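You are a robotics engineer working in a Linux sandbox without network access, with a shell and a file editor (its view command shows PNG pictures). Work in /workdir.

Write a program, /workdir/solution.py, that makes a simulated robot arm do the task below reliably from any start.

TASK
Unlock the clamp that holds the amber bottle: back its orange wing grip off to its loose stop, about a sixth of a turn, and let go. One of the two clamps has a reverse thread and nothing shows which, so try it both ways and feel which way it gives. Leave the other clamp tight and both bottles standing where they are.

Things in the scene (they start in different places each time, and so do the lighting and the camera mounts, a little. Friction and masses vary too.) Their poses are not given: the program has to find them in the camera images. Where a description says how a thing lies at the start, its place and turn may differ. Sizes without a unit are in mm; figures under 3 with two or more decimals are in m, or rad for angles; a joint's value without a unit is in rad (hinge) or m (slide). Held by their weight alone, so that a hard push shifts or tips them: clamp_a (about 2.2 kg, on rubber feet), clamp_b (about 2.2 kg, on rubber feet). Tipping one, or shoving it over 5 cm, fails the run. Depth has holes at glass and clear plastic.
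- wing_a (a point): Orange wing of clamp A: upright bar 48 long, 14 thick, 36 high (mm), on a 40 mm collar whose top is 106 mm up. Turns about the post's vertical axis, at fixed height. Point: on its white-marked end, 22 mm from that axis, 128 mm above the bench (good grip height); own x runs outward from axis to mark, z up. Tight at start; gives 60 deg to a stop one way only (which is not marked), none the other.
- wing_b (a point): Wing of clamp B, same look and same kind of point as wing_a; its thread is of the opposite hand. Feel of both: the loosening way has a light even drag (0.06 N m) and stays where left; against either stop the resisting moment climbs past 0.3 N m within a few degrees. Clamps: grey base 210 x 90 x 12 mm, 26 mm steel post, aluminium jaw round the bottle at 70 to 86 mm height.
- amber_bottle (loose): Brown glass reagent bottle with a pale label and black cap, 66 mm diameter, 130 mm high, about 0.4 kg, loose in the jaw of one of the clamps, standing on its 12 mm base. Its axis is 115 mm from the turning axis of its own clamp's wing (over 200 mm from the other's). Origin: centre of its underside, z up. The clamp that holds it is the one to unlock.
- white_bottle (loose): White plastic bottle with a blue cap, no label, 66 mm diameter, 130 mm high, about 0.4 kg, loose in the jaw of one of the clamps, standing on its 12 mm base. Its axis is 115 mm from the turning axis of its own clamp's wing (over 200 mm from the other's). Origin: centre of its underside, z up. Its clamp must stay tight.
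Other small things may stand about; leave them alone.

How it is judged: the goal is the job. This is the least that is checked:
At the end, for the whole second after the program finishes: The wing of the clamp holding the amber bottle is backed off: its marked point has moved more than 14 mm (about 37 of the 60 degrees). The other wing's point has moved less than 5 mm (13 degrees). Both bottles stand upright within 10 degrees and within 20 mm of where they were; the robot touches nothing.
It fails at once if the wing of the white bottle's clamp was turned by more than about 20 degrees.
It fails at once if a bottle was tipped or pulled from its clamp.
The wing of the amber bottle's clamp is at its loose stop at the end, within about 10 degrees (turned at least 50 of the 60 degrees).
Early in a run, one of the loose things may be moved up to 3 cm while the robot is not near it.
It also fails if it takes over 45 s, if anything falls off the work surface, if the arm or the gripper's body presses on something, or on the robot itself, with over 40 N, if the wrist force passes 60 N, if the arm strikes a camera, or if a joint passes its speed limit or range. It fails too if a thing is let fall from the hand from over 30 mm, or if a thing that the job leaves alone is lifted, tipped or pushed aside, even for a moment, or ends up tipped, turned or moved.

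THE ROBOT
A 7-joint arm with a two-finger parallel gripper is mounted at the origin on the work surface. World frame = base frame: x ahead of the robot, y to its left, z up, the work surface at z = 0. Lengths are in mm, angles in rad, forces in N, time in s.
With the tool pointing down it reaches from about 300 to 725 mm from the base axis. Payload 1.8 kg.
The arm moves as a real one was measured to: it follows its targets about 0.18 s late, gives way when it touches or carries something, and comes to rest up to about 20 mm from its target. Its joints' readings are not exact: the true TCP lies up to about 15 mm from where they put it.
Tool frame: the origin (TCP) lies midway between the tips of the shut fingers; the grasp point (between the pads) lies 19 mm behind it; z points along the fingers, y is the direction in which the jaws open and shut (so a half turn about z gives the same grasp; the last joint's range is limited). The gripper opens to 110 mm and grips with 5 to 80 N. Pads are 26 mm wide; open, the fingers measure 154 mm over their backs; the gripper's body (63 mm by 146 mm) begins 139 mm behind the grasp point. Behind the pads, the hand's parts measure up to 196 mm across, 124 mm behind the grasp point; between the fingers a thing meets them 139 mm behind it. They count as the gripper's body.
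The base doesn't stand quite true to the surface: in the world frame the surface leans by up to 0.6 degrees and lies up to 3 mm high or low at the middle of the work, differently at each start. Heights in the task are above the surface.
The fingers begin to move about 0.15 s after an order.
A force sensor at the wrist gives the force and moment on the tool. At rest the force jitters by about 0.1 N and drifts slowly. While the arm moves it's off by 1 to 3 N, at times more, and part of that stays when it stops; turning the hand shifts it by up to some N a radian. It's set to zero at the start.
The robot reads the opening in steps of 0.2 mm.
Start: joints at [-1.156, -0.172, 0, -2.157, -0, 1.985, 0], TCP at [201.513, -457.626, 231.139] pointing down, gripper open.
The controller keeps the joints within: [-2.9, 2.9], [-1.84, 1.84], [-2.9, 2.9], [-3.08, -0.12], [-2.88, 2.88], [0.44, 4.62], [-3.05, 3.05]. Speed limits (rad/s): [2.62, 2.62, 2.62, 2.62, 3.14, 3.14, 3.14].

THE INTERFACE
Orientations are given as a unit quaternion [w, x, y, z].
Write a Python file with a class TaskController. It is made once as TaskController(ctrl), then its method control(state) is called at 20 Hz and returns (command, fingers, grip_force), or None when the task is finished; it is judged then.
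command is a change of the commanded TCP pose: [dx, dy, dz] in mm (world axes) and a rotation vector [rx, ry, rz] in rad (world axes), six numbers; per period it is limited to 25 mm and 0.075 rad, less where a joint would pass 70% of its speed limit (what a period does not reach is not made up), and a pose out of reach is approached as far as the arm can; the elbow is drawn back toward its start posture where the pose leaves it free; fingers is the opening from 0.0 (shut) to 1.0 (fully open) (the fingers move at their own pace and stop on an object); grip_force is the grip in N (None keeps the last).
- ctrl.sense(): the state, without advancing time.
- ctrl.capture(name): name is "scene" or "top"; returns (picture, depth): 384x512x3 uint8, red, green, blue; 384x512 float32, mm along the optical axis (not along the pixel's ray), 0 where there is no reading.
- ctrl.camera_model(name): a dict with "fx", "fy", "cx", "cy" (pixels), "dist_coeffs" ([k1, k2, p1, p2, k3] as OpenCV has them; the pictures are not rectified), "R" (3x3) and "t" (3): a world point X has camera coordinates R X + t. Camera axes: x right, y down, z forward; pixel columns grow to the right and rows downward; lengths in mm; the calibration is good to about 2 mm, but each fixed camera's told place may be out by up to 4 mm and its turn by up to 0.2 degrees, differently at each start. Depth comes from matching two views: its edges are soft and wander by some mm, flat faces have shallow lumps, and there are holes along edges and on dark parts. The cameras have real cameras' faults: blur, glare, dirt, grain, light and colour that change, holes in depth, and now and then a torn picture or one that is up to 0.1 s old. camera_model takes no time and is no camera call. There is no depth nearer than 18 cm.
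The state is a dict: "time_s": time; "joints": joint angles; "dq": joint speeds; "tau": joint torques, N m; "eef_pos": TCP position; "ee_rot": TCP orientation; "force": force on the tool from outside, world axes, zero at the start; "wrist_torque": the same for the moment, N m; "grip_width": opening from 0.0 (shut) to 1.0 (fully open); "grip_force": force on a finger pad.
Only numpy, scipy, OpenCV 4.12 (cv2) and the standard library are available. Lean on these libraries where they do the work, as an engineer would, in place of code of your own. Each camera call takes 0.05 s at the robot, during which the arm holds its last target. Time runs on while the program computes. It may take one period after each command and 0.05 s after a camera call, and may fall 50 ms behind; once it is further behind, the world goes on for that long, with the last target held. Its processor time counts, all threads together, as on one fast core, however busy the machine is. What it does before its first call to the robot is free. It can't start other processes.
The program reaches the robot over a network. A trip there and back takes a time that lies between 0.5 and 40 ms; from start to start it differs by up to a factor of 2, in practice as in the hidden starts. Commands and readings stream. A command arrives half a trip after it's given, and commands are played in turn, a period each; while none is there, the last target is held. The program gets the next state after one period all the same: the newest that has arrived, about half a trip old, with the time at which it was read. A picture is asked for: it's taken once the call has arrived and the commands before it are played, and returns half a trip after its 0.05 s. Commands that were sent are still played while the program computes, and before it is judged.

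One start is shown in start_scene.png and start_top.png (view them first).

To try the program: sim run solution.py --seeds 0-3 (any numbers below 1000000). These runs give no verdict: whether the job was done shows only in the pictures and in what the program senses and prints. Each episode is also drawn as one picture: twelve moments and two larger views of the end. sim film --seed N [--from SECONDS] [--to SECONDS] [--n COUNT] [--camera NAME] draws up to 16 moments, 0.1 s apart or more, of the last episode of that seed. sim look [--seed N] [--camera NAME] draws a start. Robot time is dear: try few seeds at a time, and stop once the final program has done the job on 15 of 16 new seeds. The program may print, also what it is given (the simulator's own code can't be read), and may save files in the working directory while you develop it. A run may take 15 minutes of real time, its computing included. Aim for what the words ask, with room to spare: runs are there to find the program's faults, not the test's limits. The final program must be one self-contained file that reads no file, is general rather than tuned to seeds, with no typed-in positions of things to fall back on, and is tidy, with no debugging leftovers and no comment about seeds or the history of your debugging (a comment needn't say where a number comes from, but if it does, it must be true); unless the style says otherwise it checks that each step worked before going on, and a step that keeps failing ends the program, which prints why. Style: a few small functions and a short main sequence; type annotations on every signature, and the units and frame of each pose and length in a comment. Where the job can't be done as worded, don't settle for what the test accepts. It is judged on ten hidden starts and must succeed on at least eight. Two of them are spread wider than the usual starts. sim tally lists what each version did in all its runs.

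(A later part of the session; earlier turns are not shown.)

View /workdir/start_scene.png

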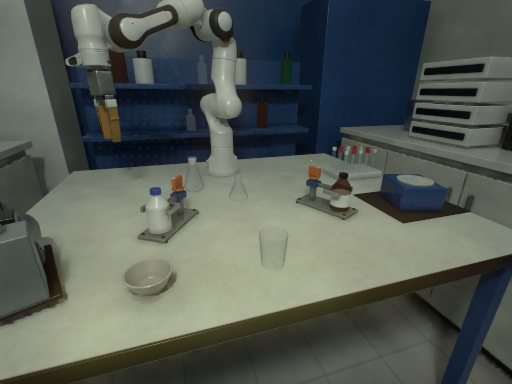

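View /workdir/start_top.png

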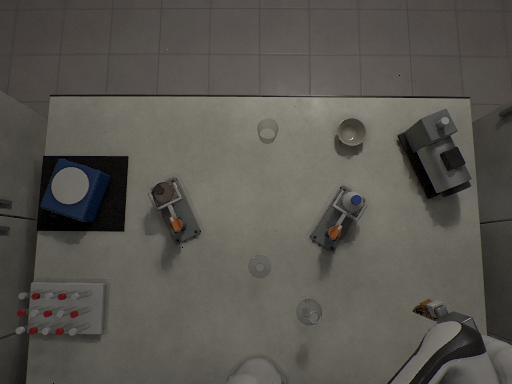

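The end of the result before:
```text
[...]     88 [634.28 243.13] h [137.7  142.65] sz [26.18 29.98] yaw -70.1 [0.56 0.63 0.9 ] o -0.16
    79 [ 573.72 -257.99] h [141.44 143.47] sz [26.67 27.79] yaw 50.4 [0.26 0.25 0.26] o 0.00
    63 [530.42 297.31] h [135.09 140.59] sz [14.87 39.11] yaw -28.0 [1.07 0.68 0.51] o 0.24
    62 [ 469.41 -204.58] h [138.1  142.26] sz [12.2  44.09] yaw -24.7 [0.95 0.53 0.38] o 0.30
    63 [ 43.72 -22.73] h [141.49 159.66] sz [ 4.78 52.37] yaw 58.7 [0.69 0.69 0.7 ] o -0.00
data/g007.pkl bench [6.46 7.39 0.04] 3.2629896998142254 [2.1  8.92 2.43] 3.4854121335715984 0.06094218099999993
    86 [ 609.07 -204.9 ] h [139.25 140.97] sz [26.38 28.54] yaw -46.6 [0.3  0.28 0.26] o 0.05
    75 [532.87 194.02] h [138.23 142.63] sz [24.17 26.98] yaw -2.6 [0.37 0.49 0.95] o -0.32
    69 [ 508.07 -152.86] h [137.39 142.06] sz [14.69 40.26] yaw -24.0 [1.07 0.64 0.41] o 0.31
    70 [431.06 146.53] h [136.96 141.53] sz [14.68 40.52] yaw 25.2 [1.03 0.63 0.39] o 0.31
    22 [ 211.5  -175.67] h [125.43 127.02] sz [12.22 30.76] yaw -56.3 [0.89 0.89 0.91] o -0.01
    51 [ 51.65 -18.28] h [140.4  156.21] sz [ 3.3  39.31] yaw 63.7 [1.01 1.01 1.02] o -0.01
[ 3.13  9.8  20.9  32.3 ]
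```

```bash
cd /workdir; cat > exp1.py <<'E'
import numpy as np, pickle, os
from scipy.spatial.transform import Rotation as Rot
E
cat perc.py >> exp1.py; cat >> exp1.py <<'E'
def find(V):
    c=V.colour/np.median(V.colour[np.abs(V.height)<5],axis=0)
    lab,n=ndimage.label((V.height>124)&(V.height<165)); B=[]
    for i in range(1,n+1):
        k=lab==i
        if k.sum()<35: continue
        xy=V.points[k][:,:2].mean(0); m=np.median(c[k],0)
        if 300<np.hypot(*xy)<850 and abs(xy[1])<450: B.append((xy,(m[0]-m[2])/m.sum()))
    B.sort(key=lambda b:-b[1]); cap=B[2][0]
    w=min(B[:2],key=lambda b:np.linalg.norm(b[0]-cap))[0]
    return w,np.arctan2(*(cap-w)[::-1])
def down(y): return Rot.from_euler('z',y)*Rot.from_euler('x',np.pi)
class TaskController:
    def __init__(s,c):
        s.c=c; s.st=c.sense(); s.g=s.main(); s.log=[]; s.f=1.0; s.pics={}; s.tag=''
        s.p=s.st['eef_pos'].copy(); s.R=s.rot()
    def rot(s): return Rot.from_quat(s.st['ee_rot'],scalar_first=True)
    def control(s,st):
        s.st=st; r=next(s.g,None)
        s.log.append(dict(st,p=s.p.copy(),R=s.R.as_quat(),f=s.f,tag=s.tag))
        if r is None: pickle.dump((s.log,s.pics),open('/workdir/data/e1_%d.pkl'%abs(s.w[0]),'wb'))
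        return r
    def step(s,dp=np.zeros(3),dr=np.zeros(3)):
        s.p=s.p+dp; s.R=Rot.from_rotvec(dr)*s.R
        yield np.r_[dp,dr],s.f,10.
    def wait(s,t):
        for _ in range(round(t*20)): yield from s.step()
    def move(s,dp,dr,T):
        u=np.linspace(0,1,round(T*20)+1)
        for k in np.diff(u*u*(3-2*u)): yield from s.step(k*np.array(dp,float),k*np.array(dr,float))
    def snap(s,n):
        s.pics[n]=(s.st,{c:([s.c.capture(c) for _ in range(3)],s.c.camera_model(c)) for c in('top','scene')})
    def main(s):
        s.snap('start'); V=make_view(*s.pics['start'][1]['top']); w,yaw=find(V); s.w=w; print(w,yaw)
        s.tag='go'
        yield from s.move([150,100,20],[0,0,0],1)
        tgt=np.r_[w,200]
        yield from s.move(tgt-s.p,(down(yaw)*s.R.inv()).as_rotvec(),3)
        s.tag='hold';yield from s.wait(2); s.snap('hover')
        s.tag='corr'
        for _ in range(40): yield from s.step(0.1*(tgt-s.st['eef_pos']),0.1*(down(yaw)*s.rot().inv()).as_rotvec())
        s.tag='steps'
        for d in ([0,2,0],[0,2,0],[0,-4,0],[2,0,0],[2,0,0],[-4,0,0],[0,0,-5]):
            yield from s.move(d,[0,0,0],.2); yield from s.wait(.7)
        s.tag='fing'; s.f=.5; yield from s.wait(1)
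        for _ in range(40): s.f-=1/110; yield from s.step()
        s.f=0; yield from s.wait(.7); s.snap('shut')
        s.tag='rot'; yield from s.move([0,0,0],[0,0,1.57],2); yield from s.wait(1); s.snap('rot')
        s.tag='slowrot'
        for _ in range(60): yield from s.step(dr=np.array([0,0,-.015]))
        yield from s.wait(.7)
        s.tag='down'
        for _ in range(40): yield from s.step(dp=np.array([0,0,-.6]))
        yield from s.wait(.7)
E
sim run exp1.py --seeds 1-2; ls data pics; python3 -c "import matplotlib; print('mpl')"
```

```text
seed 1: ran (30.27 s, 0.1 s of it while the program computed)
  peaks (forces smoothed over 0.04 s; joint_speed as a share of its limit): {'wrist_N': 1.61, 'joint_speed': 0.37}
  printed:
    [396.64354884 334.39477832] 0.16442295047706237
seed 2: ran (30.22 s, 0.09 s of it while the program computed)
  peaks (forces smoothed over 0.04 s; joint_speed as a share of its limit): {'wrist_N': 1.63, 'joint_speed': 0.37}
  printed:
    [ 392.61362813 -242.0350678 ] -0.8569793089355682
seed 1 drawn, picture: /workdir/pics/film_10_1.png
seed 2 drawn, picture: /workdir/pics/film_10_2.png
2 run
data:
e1_392.pkl
e1_396.pkl
g000.pkl
g001.pkl
g002.pkl
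g003.pkl
g004.pkl
g005.pkl
g006.pkl
g007.pkl

pics:
film_10_1.png
film_10_2.png
Traceback (most recent call last):
  File "<string>", line 1, in <module>
    import matplotlib; print('mpl')
    ^^^^^^^^^^^^^^^^^
ModuleNotFoundError: No module named 'matplotlib'
```

```bash
cd /workdir; cat > t2.py <<'E'
import pickle,sys,numpy as np
from scipy.spatial.transform import Rotation as Rot
np.set_printoptions(precision=2,suppress=True,linewidth=220,sign=' ')
log,pics=pickle.load(open(sys.argv[1],'rb'))
for l in log[::int(sys.argv[2])]:
    R=Rot.from_quat(l['ee_rot'],scalar_first=True)
    print('%5.2f %-7s'%(l['time_s'],l['tag']),l['eef_pos'].round(1),(l['p']-l['eef_pos']).round(1),np.degrees((Rot.from_quat(l['R'])*R.inv()).as_rotvec()).round(1),'F',l['force'].round(1),'M',l['wrist_torque'],'w %.1f %.1f'%(l['f']*110,l['grip_width']*110))
E
python3 t2.py data/e1_396.pkl 3
```

View /workdir/pics/film_10_1.png

```text
 0.00 go      [ 201.  -456.5  230.1] [ 1.1  0.7  0.1] [ 0.  0.  0.] F [ 0.  0.  0.] M [ 0.   -0.01  0.  ] w 110.0 110.0
 0.61 go      [ 201.  -456.5  230.1] [ 15.6  10.4   2.1] [ 0. -0.  0.] F [-0.   0.1 -0.3] M [ 0.02 -0.   -0.01] w 110.0 110.0
 0.76 go      [ 204.3 -455.   230.1] [ 38.9  26.7   5.6] [ 0.  -0.  -0.4] F [-1.4 -0.1 -0.8] M [-0.06  0.16 -0.02] w 110.0 110.0
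 0.91 go      [ 221.9 -446.7  230.1] [ 54.1  40.2  10. ] [ 0.1 -0.2 -0.8] F [-1.5 -0.  -0.8] M [-0.1   0.15  0.01] w 110.0 110.0
 1.06 go      [ 255.  -428.9  231.3] [ 53.7  44.3  13.1] [ 0.3 -0.3 -1. ] F [-1.3 -1.1  0.5] M [-0.06  0.01 -0.  ] w 110.0 110.0
 1.21 go      [ 291.8 -404.5  234.2] [ 43.6  37.7  13.9] [ 0.6 -0.2 -1.2] F [ 0.8  0.4 -1.2] M [ 0.02 -0.1  -0.01] w 110.0 110.0
 1.36 go      [ 322.4 -380.7  237.6] [ 27.5  23.5  12.4] [ 0.8 -0.2 -1.3] F [ 1.4  0.8  0.4] M [ 0.12 -0.12 -0.  ] w 110.0 110.0
 1.51 go      [ 343.1 -364.5  241.4] [  8.1  10.3   8.6] [ 1.  -0.2 -1.1] F [ 1.1  1.2  0.4] M [ 0.16 -0.18  0.01] w 110.0 110.0
 1.66 go      [ 350.5 -358.6  243.5] [  1.4  15.7   5.6] [ 1.1 -0.1 -0. ] F [ 0.6  0.7 -0. ] M [ 0.09 -0.1  -0.01] w 110.0 110.0
 1.81 go      [ 351.1 -356.2  243.3] [  2.1  33.4   4.4] [ 0.9 -0.2  2. ] F [-0.6 -0.1  0.2] M [-0.06  0.02  0.  ] w 110.0 110.0
 1.96 go      [ 355.2 -346.2  243.2] [-0.2 50.9  2.5] [ 0.7 -0.3  4. ] F [ 0.1 -1.  -0.1] M [-0.12 -0.04  0.01] w 110.0 110.0
 2.11 go      [ 360.6 -324.2  242.1] [-3.3 63.   1.1] [ 0.4 -0.4  5.8] F [-0.3 -0.2 -0.4] M [-0.08 -0.07  0.  ] w 110.0 110.0
 2.26 go      [ 364.9 -292.4  240.8] [-5.  70.9 -0.4] [ 0.3 -0.4  7.4] F [ 1.5  0.4  0.1] M [-0.05 -0.05  0.  ] w 110.0 110.0
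 2.41 go      [ 368.7 -253.8  239.3] [-5.8 76.5 -2.2] [ 0.2 -0.4  8.3] F [ 0.4 -1.1  0.8] M [-0.03 -0.05  0.01] w 110.0 110.0
 2.56 go      [ 372.  -210.   237.1] [-6.1 80.3 -3.4] [ 0.2 -0.4  9. ] F [ 0.3  0.9 -1.1] M [-0.02 -0.05  0.01] w 110.0 110.0
 2.71 go      [ 375.2 -162.2  234.2] [-5.9 82.5 -4.1] [ 0.2 -0.4  9.5] F [ 0.6 -1.7  0.6] M [-0.   -0.06  0.  ] w 110.0 110.0
 2.86 go      [ 378.  -111.6  230.7] [-5.3 83.3 -4.4] [ 0.2 -0.3  9.7] F [ 1.1  0.6 -0.8] M [ 0.01 -0.05  0.01] w 110.0 110.0
 3.01 go      [380.1 -59.5 227.1] [-4.  83.  -4.5] [ 0.2 -0.2  9.4] F [-0.9  0.5 -0.3] M [ 0.04 -0.03  0.  ] w 110.0 110.0
 3.16 go      [380.5  -7.2 223.5] [-1.  81.7 -4.7] [ 0.2 -0.3  8.6] F [ 1.1 -0.2  0.1] M [ 0.04 -0.04  0.  ] w 110.0 110.0
 3.31 go      [ 378.4   43.3  220.2] [ 4.3 80.5 -4.9] [ 0.3 -0.5  7.9] F [ 0.1  1.5 -0.6] M [ 0.08 -0.06  0.01] w 110.0 110.0
 3.46 go      [ 376.    89.8  216.8] [ 9.8 80.7 -4.9] [ 0.8  0.1  7.5] F [-0.2  0.6  0.6] M [ 0.1  0.   0. ] w 110.0 110.0
 3.61 go      [ 375.9  134.4  213.5] [12.7 78.9 -4.7] [ 1.2  0.8  6.9] F [ 0.   0.7 -1.6] M [ 0.08  0.02  0.01] w 110.0 110.0
 3.76 go      [ 377.7  180.   210.5] [13.4 71.1 -4.5] [ 0.6  1.   6.3] F [ 1.1  1.  -0.5] M [ 0.1   0.02  0.01] w 110.0 110.0
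 3.91 go      [ 379.8  222.1  207.5] [13.5 61.1 -3.8] [ 0.1  0.7  5.5] F [-1.4  1.  -0.6] M [ 0.11  0.01  0.01] w 110.0 110.0
 4.06 go      [ 382.4  256.9  204.5] [12.5 51.5 -2.6] [ 0.   0.6  4.4] F [ 0.9  1.6  0.1] M [ 0.1 -0.   0. ] w 110.0 110.0
 4.21 go      [ 384.8  285.8  201.8] [11.3 39.8 -1.1] [-0.   0.3  3. ] F [ 0.7  0.6 -0. ] M [ 0.11 -0.    0.02] w 110.0 110.0
 4.36 go      [ 386.7  308.2  199.5] [  9.9  25.6   0.6] [-0.   0.1  1.4] F [ 1.3  0.8  1.1] M [ 0.13 -0.03  0.01] w 110.0 110.0
 4.51 hold    [ 387.6  323.6  197.7] [  9.1  10.8   2.3] [-0.1 -0.2 -0.1] F [ 0.2  1.7  0.2] M [ 0.14 -0.    0.02] w 110.0 110.0
 4.66 hold    [ 388.5  330.   196.7] [ 8.1  4.4  3.3] [-0.2 -0.4 -0.7] F [ 0.5  0.8 -0.2] M [ 0.1  -0.02  0.  ] w 110.0 110.0
 4.81 hold    [ 389.8  330.1  196.7] [ 6.8  4.3  3.3] [-0.3 -0.4 -0.8] F [ 0.3  0.6  0.1] M [ 0.03 -0.05  0.01] w 110.0 110.0
 4.96 hold    [ 390.5  329.5  197.3] [ 6.1  4.9  2.7] [-0.3 -0.4 -0.8] F [-0.1  0.3  0. ] M [ 0.02 -0.04  0.01] w 110.0 110.0
 5.11 hold    [ 390.4  329.7  197.8] [ 6.2  4.7  2.2] [-0.4 -0.3 -0.8] F [ 0.3  0.5  0.2] M [ 0.02 -0.03  0.01] w 110.0 110.0
 5.26 hold    [ 390.2  329.9  197.8] [ 6.5  4.5  2.2] [-0.4 -0.3 -0.8] F [ 0.1  0.8  0.1] M [ 0.03 -0.04  0.02] w 110.0 110.0
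 5.41 hold    [ 390.1  330.   197.7] [ 6.6  4.4  2.3] [-0.4 -0.4 -0.8] F [ 0.1  0.5 -0. ] M [ 0.03 -0.05  0.02] w 110.0 110.0
 5.56 hold    [ 390.   329.9  197.6] [ 6.6  4.5  2.4] [-0.4 -0.4 -0.8] F [ 0.4  0.5  0.1] M [ 0.03 -0.05  0.02] w 110.0 110.0
 5.71 hold    [ 389.9  329.9  197.5] [ 6.7  4.5  2.5] [-0.4 -0.4 -0.8] F [ 0.1  0.6 -0. ] M [ 0.03 -0.03  0.  ] w 110.0 110.0
 5.86 hold    [ 389.9  329.9  197.5] [ 6.8  4.5  2.5] [-0.4 -0.5 -0.9] F [ 0.2  0.5 -0. ] M [ 0.03 -0.05  0.01] w 110.0 110.0
 6.01 hold    [ 389.8  330.   197.5] [ 6.8  4.4  2.5] [-0.4 -0.5 -0.9] F [ 0.1  0.6 -0. ] M [ 0.03 -0.05  0.01] w 110.0 110.0
 6.16 hold    [ 389.8  330.   197.4] [ 6.9  4.4  2.6] [-0.4 -0.5 -0.9] F [ 0.3  0.5  0. ] M [ 0.03 -0.04  0.02] w 110.0 110.0
 6.31 hold    [ 389.7  330.   197.4] [ 6.9  4.4  2.6] [-0.4 -0.5 -0.9] F [ 0.2  0.5  0.3] M [ 0.04 -0.03  0.  ] w 110.0 110.0
 6.46 corr    [ 389.7  330.   197.4] [ 7.7  4.8  2.9] [-0.5 -0.6 -0.9] F [-0.2  0.6  0.2] M [ 0.03 -0.05  0.02] w 110.0 110.0
 6.97 corr    [ 389.7  329.9  197.3] [ 9.7  6.2  3.8] [-0.6 -0.8 -1.2] F [-0.2  0.6  0.1] M [ 0.02 -0.03  0.01] w 110.0 110.0
 7.12 corr    [ 391.   330.5  197.9] [ 10.3   7.    4. ] [-0.6 -0.7 -1.2] F [-0.1  0.8  0.4] M [ 0.01 -0.02  0.02] w 110.0 110.0
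 7.28 corr    [ 393.   332.1  198.7] [ 9.5  6.2  3.6] [-0.6 -0.6 -1.2] F [ 0.2  0.1 -0.2] M [ 0.05 -0.04  0.02] w 110.0 110.0
 7.42 corr    [ 395.   333.7  199.2] [ 8.3  4.9  3.4] [-0.7 -0.4 -1.1] F [-0.1  0.5  0. ] M [ 0.04 -0.03 -0.  ] w 110.0 110.0
 7.58 corr    [ 396.4  334.9  199.3] [ 7.   3.8  3.5] [-0.7 -0.4 -1. ] F [ 0.1  0.5  0. ] M [ 0.05 -0.04  0.  ] w 110.0 110.0
 7.72 corr    [ 397.4  335.5  199.3] [ 5.9  2.9  3.7] [-0.8 -0.3 -1. ] F [ 0.3  0.5  0. ] M [ 0.05 -0.03 -0.  ] w 110.0 110.0
 7.88 corr    [ 397.9  335.7  199.3] [ 5.1  2.3  3.9] [-0.8 -0.2 -0.9] F [ 0.3  0.6 -0. ] M [ 0.03 -0.02  0.01] w 110.0 110.0
 8.03 corr    [ 398.   335.8  199.5] [ 4.6  1.8  3.9] [-0.9 -0.2 -0.9] F [ 0.1  0.7 -0. ] M [ 0.04 -0.02  0.01] w 110.0 110.0
 8.18 corr    [ 398.   335.8  199.6] [ 4.1  1.4  3.9] [-0.9 -0.1 -0.9] F [ 0.2  0.6  0.2] M [ 0.05 -0.02  0.01] w 110.0 110.0
 8.32 corr    [ 398.   335.8  199.7] [ 3.7  0.9  4. ] [-1.  -0.1 -0.9] F [ 0.2  0.6  0.2] M [ 0.03 -0.02  0.01] w 110.0 110.0
 8.47 corr    [ 398.   335.8  199.7] [ 3.3  0.5  4. ] [-1.1  0.  -0.9] F [ 0.3  0.4  0. ] M [ 0.04 -0.    0.01] w 110.0 110.0
 8.62 corr    [ 398.1  335.8  199.8] [ 2.8  0.1  4. ] [-1.1  0.1 -0.9] F [ 0.4  0.3  0.1] M [ 0.04 -0.02  0.01] w 110.0 110.0
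 8.78 corr    [ 398.1  335.8  199.8] [ 2.4 -0.3  4. ] [-1.2  0.1 -0.9] F [ 0.1  0.5 -0.1] M [ 0.04 -0.02  0.01] w 110.0 110.0
 8.93 steps   [ 398.1  335.8  199.9] [ 2.4  1.4  4. ] [-1.2  0.1 -0.9] F [-0.   0.5  0.1] M [ 0.03 -0.02  0.01] w 110.0 110.0
 9.07 steps   [ 397.9  336.1  199.9] [ 2.6  1.4  3.9] [-1.2  0.1 -0.9] F [ 0.1  0.3  0.1] M [ 0.03 -0.03  0.01] w 110.0 110.0
 9.22 steps   [ 397.2  336.8  199.8] [ 3.2  0.6  4.1] [-1.2  0.1 -0.9] F [ 0.4  0.6  0.2] M [ 0.04 -0.02  0.  ] w 110.0 110.0
 9.38 steps   [ 397.   337.2  199.7] [ 3.5  0.3  4.2] [-1.2  0.1 -0.9] F [ 0.   0.3  0.1] M [ 0.05 -0.02  0.02] w 110.0 110.0
 9.53 steps   [ 397.1  337.1  199.7] [ 3.3  0.4  4.2] [-1.2  0.1 -0.9] F [ 0.1  0.5 -0. ] M [ 0.03 -0.02  0.01] w 110.0 110.0
 9.68 steps   [ 397.2  337.   199.7] [ 3.2  0.5  4.2] [-1.2  0.1 -0.9] F [ 0.3  0.7  0.1] M [ 0.03 -0.01  0.01] w 110.0 110.0
 9.82 steps   [ 397.2  337.   199.7] [ 3.2  2.1  4.2] [-1.2  0.1 -0.9] F [ 0.1  0.6  0.1] M [ 0.04 -0.02  0.01] w 110.0 110.0
 9.97 steps   [ 397.2  337.6  199.7] [ 3.3  1.9  4.1] [-1.2  0.1 -0.9] F [ 0.1  0.6 -0.1] M [ 0.03 -0.02  0.  ] w 110.0 110.0
10.12 steps   [ 397.1  338.8  199.7] [ 3.4  0.6  4.1] [-1.2  0.1 -0.9] F [ 0.3  0.7  0.4] M [ 0.05 -0.02 -0.  ] w 110.0 110.0
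10.28 steps   [ 397.1  339.3  199.6] [ 3.4  0.1  4.2] [-1.2  0.1 -0.9] F [ 0.3  0.5 -0.2] M [ 0.05 -0.01  0.01] w 110.0 110.0
10.43 steps   [ 397.2  339.3  199.5] [ 3.2  0.2  4.3] [-1.2  0.1 -0.9] F [ 0.3  0.6  0.2] M [ 0.05 -0.03  0.01] w 110.0 110.0
10.57 steps   [ 397.3  339.2  199.6] [ 3.1  0.3  4.3] [-1.2  0.1 -0.9] F [ 0.2  0.5  0.1] M [ 0.04 -0.02  0.01] w 110.0 110.0
10.72 steps   [ 397.3  339.2  199.6] [ 3.1 -3.1  4.3] [-1.2  0.1 -0.9] F [ 0.3  0.5 -0.1] M [ 0.04 -0.    0.01] w 110.0 110.0
10.88 steps   [ 397.8  338.6  199.6] [ 2.7 -3.2  4.3] [-1.2  0.1 -0.9] F [ 0.1  0.8  0.2] M [ 0.06 -0.01  0.01] w 110.0 110.0
11.03 steps   [ 398.8  337.1  199.6] [ 1.6 -1.6  4.3] [-1.2  0.1 -0.7] F [ 0.2  0.5  0.1] M [ 0.02 -0.03  0.01] w 110.0 110.0
11.18 steps   [ 399.2  336.5  199.6] [ 1.2 -1.1  4.3] [-1.2  0.1 -0.6] F [ 0.3  0.5 -0.1] M [ 0.03 -0.03  0.02] w 110.0 110.0
11.32 steps   [ 399.1  336.7  199.6] [ 1.4 -1.3  4.3] [-1.2  0.1 -0.7] F [ 0.4  0.6 -0. ] M [ 0.05 -0.01 -0.01] w 110.0 110.0
11.47 steps   [ 398.9  336.9  199.6] [ 1.6 -1.4  4.3] [-1.2  0.1 -0.7] F [ 0.2  0.4 -0. ] M [ 0.06 -0.02  0.  ] w 110.0 110.0
11.62 steps   [ 398.9  336.9  199.6] [ 3.2 -1.4  4.3] [-1.2  0.1 -0.7] F [ 0.2  0.5 -0.2] M [ 0.05 -0.02 -0.01] w 110.0 110.0
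11.78 steps   [ 399.2  336.6  199.6] [ 3.3 -1.1  4.3] [-1.2  0.1 -0.7] F [ 0.3  0.7 -0.1] M [ 0.05 -0.    0.  ] w 110.0 110.0
11.93 steps   [ 399.7  335.9  199.6] [ 2.7 -0.5  4.3] [-1.2  0.1 -0.6] F [ 0.3  0.4  0.1] M [ 0.03 -0.02  0.02] w 110.0 110.0
12.07 steps   [ 399.9  335.7  199.6] [ 2.6 -0.3  4.2] [-1.2  0.1 -0.6] F [ 0.2  0.5 -0.1] M [ 0.04  0.    0.01] w 110.0 110.0
12.22 steps   [ 399.8  335.9  199.6] [ 2.7 -0.4  4.2] [-1.2  0.1 -0.6] F [ 0.2  0.4  0.2] M [ 0.03 -0.01  0.02] w 110.0 110.0
12.38 steps   [ 399.8  335.9  199.6] [ 2.7 -0.4  4.3] [-1.2  0.1 -0.6] F [ 0.2  0.4 -0.1] M [ 0.04 -0.02  0.  ] w 110.0 110.0
12.53 steps   [ 399.8  335.9  199.6] [ 4.4 -0.4  4.2] [-1.2  0.1 -0.6] F [ 0.2  0.4  0.1] M [ 0.04 -0.01  0.02] w 110.0 110.0
12.68 steps   [ 400.   335.7  199.6] [ 4.5 -0.2  4.2] [-1.2  0.1 -0.6] F [ 0.2  0.7  0.4] M [ 0.04 -0.    0.02] w 110.0 110.0
12.82 steps   [ 400.8  335.2  199.7] [ 3.7  0.2  4.2] [-1.2  0.1 -0.6] F [ 0.1  0.7  0.2] M [ 0.05 -0.04  0.01] w 110.0 110.0
12.97 steps   [ 401.1  335.2  199.6] [ 3.3  0.3  4.2] [-1.2  0.1 -0.5] F [ 0.4  0.5 -0. ] M [ 0.03 -0.03  0.01] w 110.0 110.0
13.12 steps   [ 401.1  335.3  199.6] [ 3.4  0.2  4.3] [-1.2  0.1 -0.5] F [ 0.3  0.8  0.3] M [ 0.04 -0.01  0.01] w 110.0 110.0
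13.28 steps   [ 401.   335.4  199.5] [ 3.4  0.1  4.3] [-1.2  0.1 -0.6] F [ 0.   0.5  0.1] M [ 0.05 -0.01  0.  ] w 110.0 110.0
13.43 steps   [ 401.   335.4  199.6] [ 0.1  0.1  4.3] [-1.2  0.1 -0.6] F [ 0.3  0.6 -0.1] M [ 0.05 -0.03  0.01] w 110.0 110.0
13.57 steps   [ 400.7  335.8  199.6] [-0.2 -0.3  4.3] [-1.2  0.1 -0.6] F [ 0.2  0.4  0.2] M [ 0.03 -0.03  0.01] w 110.0 110.0
13.72 steps   [ 399.6  336.8  199.5] [ 0.9 -1.4  4.3] [-1.1  0.1 -0.8] F [ 0.2  0.7 -0.1] M [ 0.05 -0.01  0.02] w 110.0 110.0
13.88 steps   [ 399.2  337.3  199.5] [ 1.3 -1.8  4.3] [-1.1  0.1 -0.8] F [ 0.3  0.5  0. ] M [ 0.05 -0.01  0.02] w 110.0 110.0
14.03 steps   [ 399.3  337.1  199.5] [ 1.2 -1.6  4.3] [-1.2  0.1 -0.8] F [ 0.4  0.4 -0.2] M [ 0.04 -0.01  0.  ] w 110.0 110.0
14.18 steps   [ 399.4  337.   199.5] [ 1.1 -1.5  4.3] [-1.2  0.1 -0.8] F [ 0.3  0.6 -0. ] M [ 0.05 -0.03  0.02] w 110.0 110.0
14.32 steps   [ 399.4  337.   199.5] [ 1.1 -1.5  0.1] [-1.2  0.  -0.8] F [ 0.3  0.7  0. ] M [ 0.05 -0.02  0.01] w 110.0 110.0
14.47 steps   [ 399.3  337.   199.3] [ 1.2 -1.5 -0.4] [-1.2  0.  -0.8] F [ 0.1  0.9 -0.1] M [ 0.04 -0.02  0.02] w 110.0 110.0
14.62 steps   [ 399.   336.8  197.9] [ 1.4 -1.3  1. ] [-1.1 -0.1 -0.8] F [ 0.4  0.8 -0.1] M [ 0.04 -0.02  0.01] w 110.0 110.0
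14.78 steps   [ 398.8  336.6  196.8] [ 1.7 -1.1  2.1] [-1.  -0.2 -0.8] F [ 0.4  0.6 -0.2] M [ 0.04 -0.03  0.01] w 110.0 110.0
14.93 steps   [ 398.8  336.6  196.6] [ 1.7 -1.1  2.2] [-1.  -0.2 -0.8] F [ 0.2  0.4  0.1] M [ 0.05 -0.02  0.01] w 110.0 110.0
15.07 steps   [ 398.8  336.6  196.6] [ 1.7 -1.1  2.2] [-1.  -0.2 -0.8] F [ 0.3  0.7  0.1] M [ 0.05 -0.03  0.01] w 110.0 110.0
15.22 fing    [ 398.8  336.6  196.6] [ 1.7 -1.1  2.2] [-1.  -0.2 -0.8] F [ 0.3  0.6  0.1] M [ 0.05 -0.03  0.01] w 55.0 110.0
15.38 fing    [ 398.8  336.6  196.6] [ 1.7 -1.1  2.2] [-1.  -0.2 -0.8] F [ 0.3  0.4  0.1] M [ 0.05 -0.03  0.01] w 55.0 87.1
15.53 fing    [ 398.8  336.6  196.7] [ 1.7 -1.1  2.2] [-1.  -0.2 -0.8] F [ 0.2  0.6  0. ] M [ 0.04 -0.03  0.01] w 55.0 56.7
15.68 fing    [ 398.8  336.6  196.7] [ 1.7 -1.1  2.2] [-1.  -0.2 -0.8] F [ 0.2  0.5  0.1] M [ 0.05 -0.03  0.02] w 55.0 55.0
15.82 fing    [ 398.8  336.6  196.7] [ 1.7 -1.1  2.2] [-1.  -0.2 -0.8] F [ 0.2  0.7 -0.1] M [ 0.05 -0.03  0.01] w 55.0 55.0
15.97 fing    [ 398.8  336.6  196.7] [ 1.7 -1.1  2.2] [-1.  -0.2 -0.8] F [ 0.3  0.6  0. ] M [ 0.03 -0.04  0.02] w 55.0 55.0
16.12 fing    [ 398.8  336.6  196.6] [ 1.7 -1.1  2.2] [-1.  -0.2 -0.8] F [ 0.1  0.6  0. ] M [ 0.04 -0.03 -0.  ] w 54.0 55.0
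16.27 fing    [ 398.8  336.6  196.6] [ 1.7 -1.1  2.2] [-1.  -0.2 -0.8] F [ 0.3  0.5  0.1] M [ 0.04 -0.03  0.01] w 51.0 55.0
16.43 fing    [ 398.8  336.6  196.7] [ 1.7 -1.1  2.2] [-1.  -0.2 -0.8] F [ 0.3  0.4 -0.1] M [ 0.06 -0.02 -0.01] w 48.0 52.5
16.57 fing    [ 398.8  336.6  196.7] [ 1.7 -1.1  2.2] [-1.  -0.2 -0.8] F [ 0.4  0.5  0. ] M [ 0.05 -0.05  0.01] w 45.0 49.5
16.73 fing    [ 398.8  336.6  196.7] [ 1.7 -1.1  2.2] [-1.  -0.2 -0.8] F [ 0.1  0.6  0. ] M [ 0.05 -0.02  0.01] w 42.0 46.5
16.88 fing    [ 398.8  336.6  196.7] [ 1.7 -1.1  2.2] [-1.  -0.2 -0.8] F [ 0.1  0.4 -0. ] M [ 0.06 -0.04  0.01] w 39.0 43.6
17.02 fing    [ 398.8  336.6  196.7] [ 1.7 -1.1  2.2] [-1.  -0.2 -0.8] F [ 0.   0.6 -0. ] M [ 0.05 -0.03  0.01] w 36.0 40.6
17.18 fing    [ 398.8  336.6  196.6] [ 1.7 -1.1  2.2] [-1.  -0.2 -0.8] F [ 0.2  0.6 -0.1] M [ 0.04 -0.04  0.01] w 33.0 37.6
17.32 fing    [ 398.8  336.6  196.7] [ 1.7 -1.1  2.2] [-1.  -0.2 -0.8] F [ 0.1  0.6 -0. ] M [ 0.04 -0.03  0.01] w 30.0 34.6
17.48 fing    [ 398.8  336.6  196.6] [ 1.7 -1.1  2.2] [-1.  -0.2 -0.8] F [ 0.1  0.7  0.1] M [ 0.04 -0.03  0.01] w 27.0 31.6
17.62 fing    [ 398.8  336.6  196.7] [ 1.7 -1.1  2.2] [-1.  -0.2 -0.8] F [ 0.1  0.6  0.1] M [ 0.05 -0.05  0.  ] w 24.0 28.6
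17.77 fing    [ 398.8  336.6  196.6] [ 1.7 -1.1  2.2] [-1.  -0.2 -0.8] F [ 0.2  0.6  0.1] M [ 0.06 -0.03  0.  ] w 21.0 25.6
17.93 fing    [ 398.8  336.6  196.7] [ 1.7 -1.1  2.2] [-1.  -0.2 -0.8] F [ 0.1  0.5  0.1] M [ 0.05 -0.03 -0.  ] w 18.0 22.6
18.07 fing    [ 398.8  336.6  196.7] [ 1.7 -1.1  2.2] [-1.  -0.2 -0.8] F [ 0.3  0.7  0.2] M [ 0.05 -0.04  0.  ] w 15.0 19.7
18.23 fing    [ 398.8  336.6  196.6] [ 1.7 -1.1  2.2] [-1.  -0.2 -0.8] F [ 0.2  0.6  0. ] M [ 0.05 -0.02 -0.  ] w 0.0 16.7
18.38 fing    [ 398.8  336.6  196.7] [ 1.7 -1.1  2.2] [-1.  -0.2 -0.8] F [ 0.2  0.5  0.2] M [ 0.05 -0.02  0.01] w 0.0 3.0
18.52 fing    [ 398.8  336.6  196.7] [ 1.7 -1.1  2.2] [-1.  -0.2 -0.8] F [ 0.2  0.6  0.2] M [ 0.05 -0.03  0.01] w 0.0 0.5
18.68 fing    [ 398.8  336.6  196.7] [ 1.7 -1.1  2.2] [-1.  -0.2 -0.8] F [ 0.1  0.5 -0.1] M [ 0.04 -0.03 -0.  ] w 0.0 0.5
18.82 rot     [ 398.8  336.6  196.7] [ 1.7 -1.1  2.2] [-1.  -0.2 -0.7] F [ 0.3  0.5  0.2] M [ 0.05 -0.04  0.01] w 0.0 0.5
19.34 rot     [ 398.8  336.6  196.6] [ 1.7 -1.1  2.2] [-1.  -0.2  1.7] F [ 0.1  0.6 -0.1] M [ 0.04 -0.03 -0.  ] w 0.0 0.5
19.49 rot     [ 398.8  336.5  196.7] [ 1.6 -1.1  2.2] [-0.8 -0.2  6.2] F [ 0.4  0.4  0.1] M [ 0.05 -0.03 -0.01] w 0.0 0.5
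19.64 rot     [ 398.3  337.2  196.7] [ 2.2 -1.7  2.2] [-0.7 -0.1 10.4] F [-0.5  0.1  0.5] M [ 0.06 -0.01 -0.01] w 0.0 0.5
19.79 rot     [ 398.   337.5  196.7] [ 2.4 -2.   2.2] [-0.7 -0.2 13.4] F [ 0.8  0.   0. ] M [ 0.06 -0.   -0.  ] w 0.0 0.5
19.94 rot     [ 398.3  337.2  196.7] [ 2.2 -1.7  2.2] [-0.6 -0.3 15.6] F [ 0.   0.6 -0.2] M [ 0.04 -0.01  0.01] w 0.0 0.5
20.09 rot     [ 398.4  337.   196.7] [ 2.  -1.5  2.2] [-0.5 -0.5 16.9] F [-0.2  1.  -0.3] M [ 0.05 -0.01  0.01] w 0.0 0.5
20.24 rot     [ 398.4  337.   196.7] [ 2.  -1.5  2.2] [-0.4 -0.6 17.5] F [ 0.2  1.3  0.2] M [ 0.04  0.   -0.  ] w 0.0 0.5
20.39 rot     [ 398.5  337.   196.7] [ 2.  -1.5  2.2] [-0.3 -0.7 17.4] F [ 0.2  0.3  0.3] M [ 0.01 -0.01  0.01] w 0.0 0.5
20.54 rot     [ 398.6  336.8  196.7] [ 1.8 -1.3  2.2] [-0.2 -0.8 16.5] F [ 0.2  1.2  0.6] M [ 0.02  0.    0.  ] w 0.0 0.5
20.69 rot     [ 398.8  336.5  196.7] [ 1.6 -1.   2.2] [-0.1 -0.9 14.9] F [-0.3  0.7  0.4] M [ 0.01 -0.01  0.02] w 0.0 0.5
20.84 rot     [ 399.   336.3  196.6] [ 1.4 -0.8  2.2] [ 0.  -1.  12.5] F [-0.   0.5  0.3] M [-0. -0. -0.] w 0.0 0.5
20.99 rot     [ 399.2  336.   196.6] [ 1.3 -0.5  2.2] [ 0.1 -1.   9.4] F [-0.2  0.9 -0.3] M [-0.02 -0.01 -0.01] w 0.0 0.5
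21.14 rot     [ 399.3  335.8  196.5] [ 1.2 -0.3  2.3] [ 0.2 -1.   5.5] F [-0.4  0.9 -0.4] M [-0.02  0.    0.02] w 0.0 0.5
21.29 rot     [ 399.3  335.7  196.4] [ 1.2 -0.2  2.4] [ 0.2 -1.   2.5] F [-0.1  1.1  0. ] M [-0.03 -0.    0.01] w 0.0 0.5
21.44 rot     [ 399.2  335.7  196.3] [ 1.2 -0.2  2.5] [ 0.2 -1.   1.5] F [-0.4  0.8  0.1] M [-0.02 -0.01  0.01] w 0.0 0.5
21.59 rot     [ 399.2  335.7  196.3] [ 1.2 -0.2  2.5] [ 0.2 -1.   1.3] F [-0.2  0.9  0.2] M [-0.02  0.    0.01] w 0.0 0.5
21.74 rot     [ 399.2  335.7  196.3] [ 1.2 -0.2  2.5] [ 0.2 -1.   1.3] F [-0.6  0.8  0.1] M [-0.01 -0.01  0.01] w 0.0 0.5
21.89 rot     [ 399.2  335.7  196.3] [ 1.2 -0.2  2.5] [ 0.2 -1.   1.3] F [-0.3  0.8  0. ] M [-0.03  0.    0.01] w 0.0 0.5
22.04 rot     [ 399.2  335.7  196.3] [ 1.2 -0.2  2.5] [ 0.2 -1.   1.2] F [-0.2  0.9  0.2] M [-0.01 -0.01  0.01] w 0.0 0.5
22.19 slowrot [ 399.2  335.7  196.3] [ 1.2 -0.2  2.5] [ 0.2 -1.   0.4] F [-0.2  0.9  0.2] M [-0.02 -0.02 -0.  ] w 0.0 0.5
22.71 slowrot [ 399.2  335.7  196.3] [ 1.2 -0.2  2.5] [ 0.2 -1.  -2.2] F [-0.3  0.9  0.1] M [-0.02 -0.02  0.01] w 0.0 0.5
22.86 slowrot [ 399.2  335.7  196.3] [ 1.2 -0.2  2.5] [ 0.2 -1.  -4.4] F [-0.   1.1  0.4] M [-0.02 -0.03  0.03] w 0.0 0.5
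23.01 slowrot [ 399.2  335.7  196.3] [ 1.2 -0.2  2.5] [ 0.1 -1.  -5.1] F [-0.1  0.9  0.4] M [-0.02 -0.01  0.01] w 0.0 0.5
23.16 slowrot [ 399.3  335.7  196.3] [ 1.2 -0.2  2.5] [ 0.1 -1.  -5.2] F [-0.   0.5  0. ] M [ 0.01  0.    0.02] w 0.0 0.5
23.31 slowrot [ 399.2  335.7  196.3] [ 1.2 -0.2  2.5] [ 0.  -1.  -5.2] F [-0.3  0.6  0.3] M [-0.02 -0.01  0.  ] w 0.0 0.5
23.46 slowrot [ 399.2  335.7  196.3] [ 1.2 -0.2  2.5] [-0.  -1.  -5.2] F [-0.4  0.9  0.2] M [-0.01 -0.    0.01] w 0.0 0.5
23.61 slowrot [ 399.2  335.7  196.3] [ 1.2 -0.2  2.5] [-0.1 -1.  -5.2] F [-0.3  0.7  0.2] M [-0.01 -0.02  0.01] w 0.0 0.5
23.76 slowrot [ 399.2  335.8  196.3] [ 1.3 -0.3  2.5] [-0.1 -1.  -5.2] F [-0.1  0.8  0.3] M [-0.    0.01  0.01] w 0.0 0.5
23.91 slowrot [ 399.1  335.9  196.3] [ 1.4 -0.4  2.5] [-0.1 -1.  -5.2] F [-0.4  0.8  0.1] M [-0.   -0.01  0.  ] w 0.0 0.5
24.06 slowrot [ 399.   336.   196.3] [ 1.4 -0.5  2.5] [-0.2 -0.9 -5.2] F [-0.2  1.  -0.2] M [-0.01  0.    0.01] w 0.0 0.5
24.21 slowrot [ 399.   336.   196.3] [ 1.5 -0.5  2.5] [-0.2 -0.9 -5.2] F [-0.2  0.6  0.4] M [ 0.    0.01  0.01] w 0.0 0.5
24.36 slowrot [ 398.9  336.1  196.3] [ 1.5 -0.6  2.5] [-0.2 -0.9 -5.2] F [-0.   0.4 -0.1] M [-0.    0.    0.01] w 0.0 0.5
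24.51 slowrot [ 398.9  336.1  196.3] [ 1.6 -0.7  2.5] [-0.3 -0.9 -5.2] F [ 0.5  0.8 -0.1] M [-0.01 -0.01  0.01] w 0.0 0.5
24.66 slowrot [ 398.8  336.2  196.4] [ 1.6 -0.7  2.5] [-0.3 -0.8 -5.2] F [-0.1  1.  -0.3] M [ 0.01 -0.01  0.02] w 0.0 0.5
24.81 slowrot [ 398.8  336.2  196.4] [ 1.7 -0.8  2.5] [-0.3 -0.8 -5.2] F [ 0.4  1.   0. ] M [-0.01 -0.    0.01] w 0.0 0.5
24.96 slowrot [ 398.8  336.3  196.3] [ 1.7 -0.8  2.5] [-0.4 -0.8 -5.2] F [ 0.3  0.8 -0.3] M [ 0.02  0.    0.01] w 0.0 0.5
25.11 slowrot [ 398.7  336.3  196.4] [ 1.7 -0.8  2.5] [-0.4 -0.8 -5.2] F [ 0.3  0.7  0.4] M [ 0.01  0.    0.02] w 0.0 0.5
25.26 slowrot [ 398.7  336.4  196.4] [ 1.8 -0.9  2.5] [-0.4 -0.7 -5.2] F [ 0.2  0.7  0.2] M [ 0.02 -0.01 -0.  ] w 0.0 0.5
25.41 slowrot [ 398.7  336.4  196.4] [ 1.8 -0.9  2.5] [-0.4 -0.7 -5.2] F [ 0.2  0.6  0.1] M [ 0.01  0.    0.  ] w 0.0 0.5
25.56 slowrot [ 398.7  336.4  196.4] [ 1.8 -0.9  2.5] [-0.5 -0.7 -4.4] F [ 0.2  0.6 -0.3] M [ 0.01  0.    0.  ] w 0.0 0.5
25.71 slowrot [ 398.6  336.4  196.4] [ 1.8 -1.   2.5] [-0.5 -0.6 -2. ] F [ 0.5  0.6 -0.1] M [ 0.03 -0.01  0.01] w 0.0 0.5
25.86 slowrot [ 398.6  336.4  196.4] [ 1.8 -1.   2.5] [-0.5 -0.6 -1.3] F [ 0.1  0.9 -0. ] M [ 0.03 -0.01  0.02] w 0.0 0.5
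26.01 slowrot [ 398.7  336.4  196.4] [ 1.8 -0.9  2.5] [-0.5 -0.6 -1.1] F [ 0.1  0.9  0. ] M [ 0.04  0.01  0.01] w 0.0 0.5
26.16 slowrot [ 398.7  336.4  196.4] [ 1.8 -0.9  2.5] [-0.5 -0.6 -1. ] F [ 0.2  0.6  0. ] M [ 0.03 -0.    0.01] w 0.0 0.5
26.31 down    [ 398.7  336.4  196.3] [ 1.8 -0.9  1.3] [-0.5 -0.6 -1. ] F [ 0.1  0.7  0. ] M [ 0.03  0.    0.01] w 0.0 0.5
26.46 down    [ 398.7  336.4  196.4] [ 1.8 -0.9 -0.5] [-0.5 -0.6 -1. ] F [ 0.2  0.6  0.1] M [ 0.01  0.    0.  ] w 0.0 0.5
26.61 down    [ 398.6  336.4  196.3] [ 1.9 -0.9 -2.2] [-0.5 -0.6 -1. ] F [ 0.   0.8 -0.1] M [ 0.04 -0.    0.01] w 0.0 0.5
26.76 down    [ 398.   335.9  195.5] [ 2.4 -0.4 -3.3] [-0.4 -0.7 -1. ] F [ 0.1  0.7  0.2] M [ 0.04  0.    0.02] w 0.0 0.5
26.91 down    [ 397.1  335.1  194.1] [ 3.4  0.4 -3.7] [-0.3 -0.8 -1. ] F [-0.   0.6  0.3] M [ 0.04  0.01  0.  ] w 0.0 0.5
27.06 down    [ 396.8  334.8  192.4] [ 3.7  0.6 -3.8] [-0.3 -0.9 -1. ] F [ 0.   1.2  0.3] M [ 0.04 -0.    0.01] w 0.0 0.5
27.21 down    [ 396.8  334.8  190.5] [ 3.7  0.6 -3.6] [-0.3 -0.9 -1. ] F [ 0.2  0.6 -0. ] M [ 0.04 -0.02  0.01] w 0.0 0.5
27.36 down    [ 396.8  334.9  188.6] [ 3.6  0.6 -3.6] [-0.3 -0.9 -1. ] F [-0.   0.6  0.1] M [ 0.04 -0.02  0.01] w 0.0 0.5
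27.51 down    [ 396.8  334.9  186.8] [ 3.6  0.6 -3.5] [-0.3 -0.9 -1. ] F [ 0.2  0.6  0.4] M [ 0.05 -0.02  0.  ] w 0.0 0.5
27.66 down    [ 396.8  334.9  185. ] [ 3.6  0.6 -3.6] [-0.3 -0.9 -1. ] F [-0.   0.5 -0.1] M [ 0.04 -0.02 -0.  ] w 0.0 0.5
27.81 down    [ 396.8  334.9  183.2] [ 3.6  0.6 -3.6] [-0.3 -0.9 -1. ] F [-0.3  0.7  0.4] M [ 0.04 -0.02  0.02] w 0.0 0.5
27.96 down    [ 396.8  334.9  181.5] [ 3.6  0.6 -3.6] [-0.3 -0.9 -1. ] F [ 0.1  0.9  0.4] M [ 0.04 -0.01 -0.  ] w 0.0 0.5
28.11 down    [ 396.8  334.9  179.6] [ 3.6  0.6 -3.6] [-0.3 -0.9 -1. ] F [ 0.3  0.8  0.4] M [ 0.03 -0.    0.  ] w 0.0 0.5
28.26 down    [ 396.8  334.9  177.9] [ 3.6  0.6 -3. ] [-0.3 -0.9 -1. ] F [-0.1  0.6  0.2] M [ 0.05 -0.01  0.01] w 0.0 0.5
28.41 down    [ 396.8  334.9  176.1] [ 3.6  0.6 -1.3] [-0.3 -0.9 -1. ] F [ 0.2  0.5 -0.1] M [ 0.04 -0.02  0.01] w 0.0 0.5
28.56 down    [ 396.8  334.8  175.3] [ 3.7  0.6 -0.4] [-0.2 -0.9 -1. ] F [ 0.2  0.5  0.1] M [ 0.04 -0.01  0.02] w 0.0 0.5
28.71 down    [ 396.8  334.9  175.2] [ 3.7  0.6 -0.4] [-0.2 -0.9 -1. ] F [ 0.1  0.7  0. ] M [ 0.04 -0.02  0.01] w 0.0 0.5
28.86 down    [ 396.8  334.9  175.3] [ 3.7  0.6 -0.4] [-0.2 -0.9 -1. ] F [ 0.1  0.6  0.2] M [ 0.05  0.    0.01] w 0.0 0.5
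```

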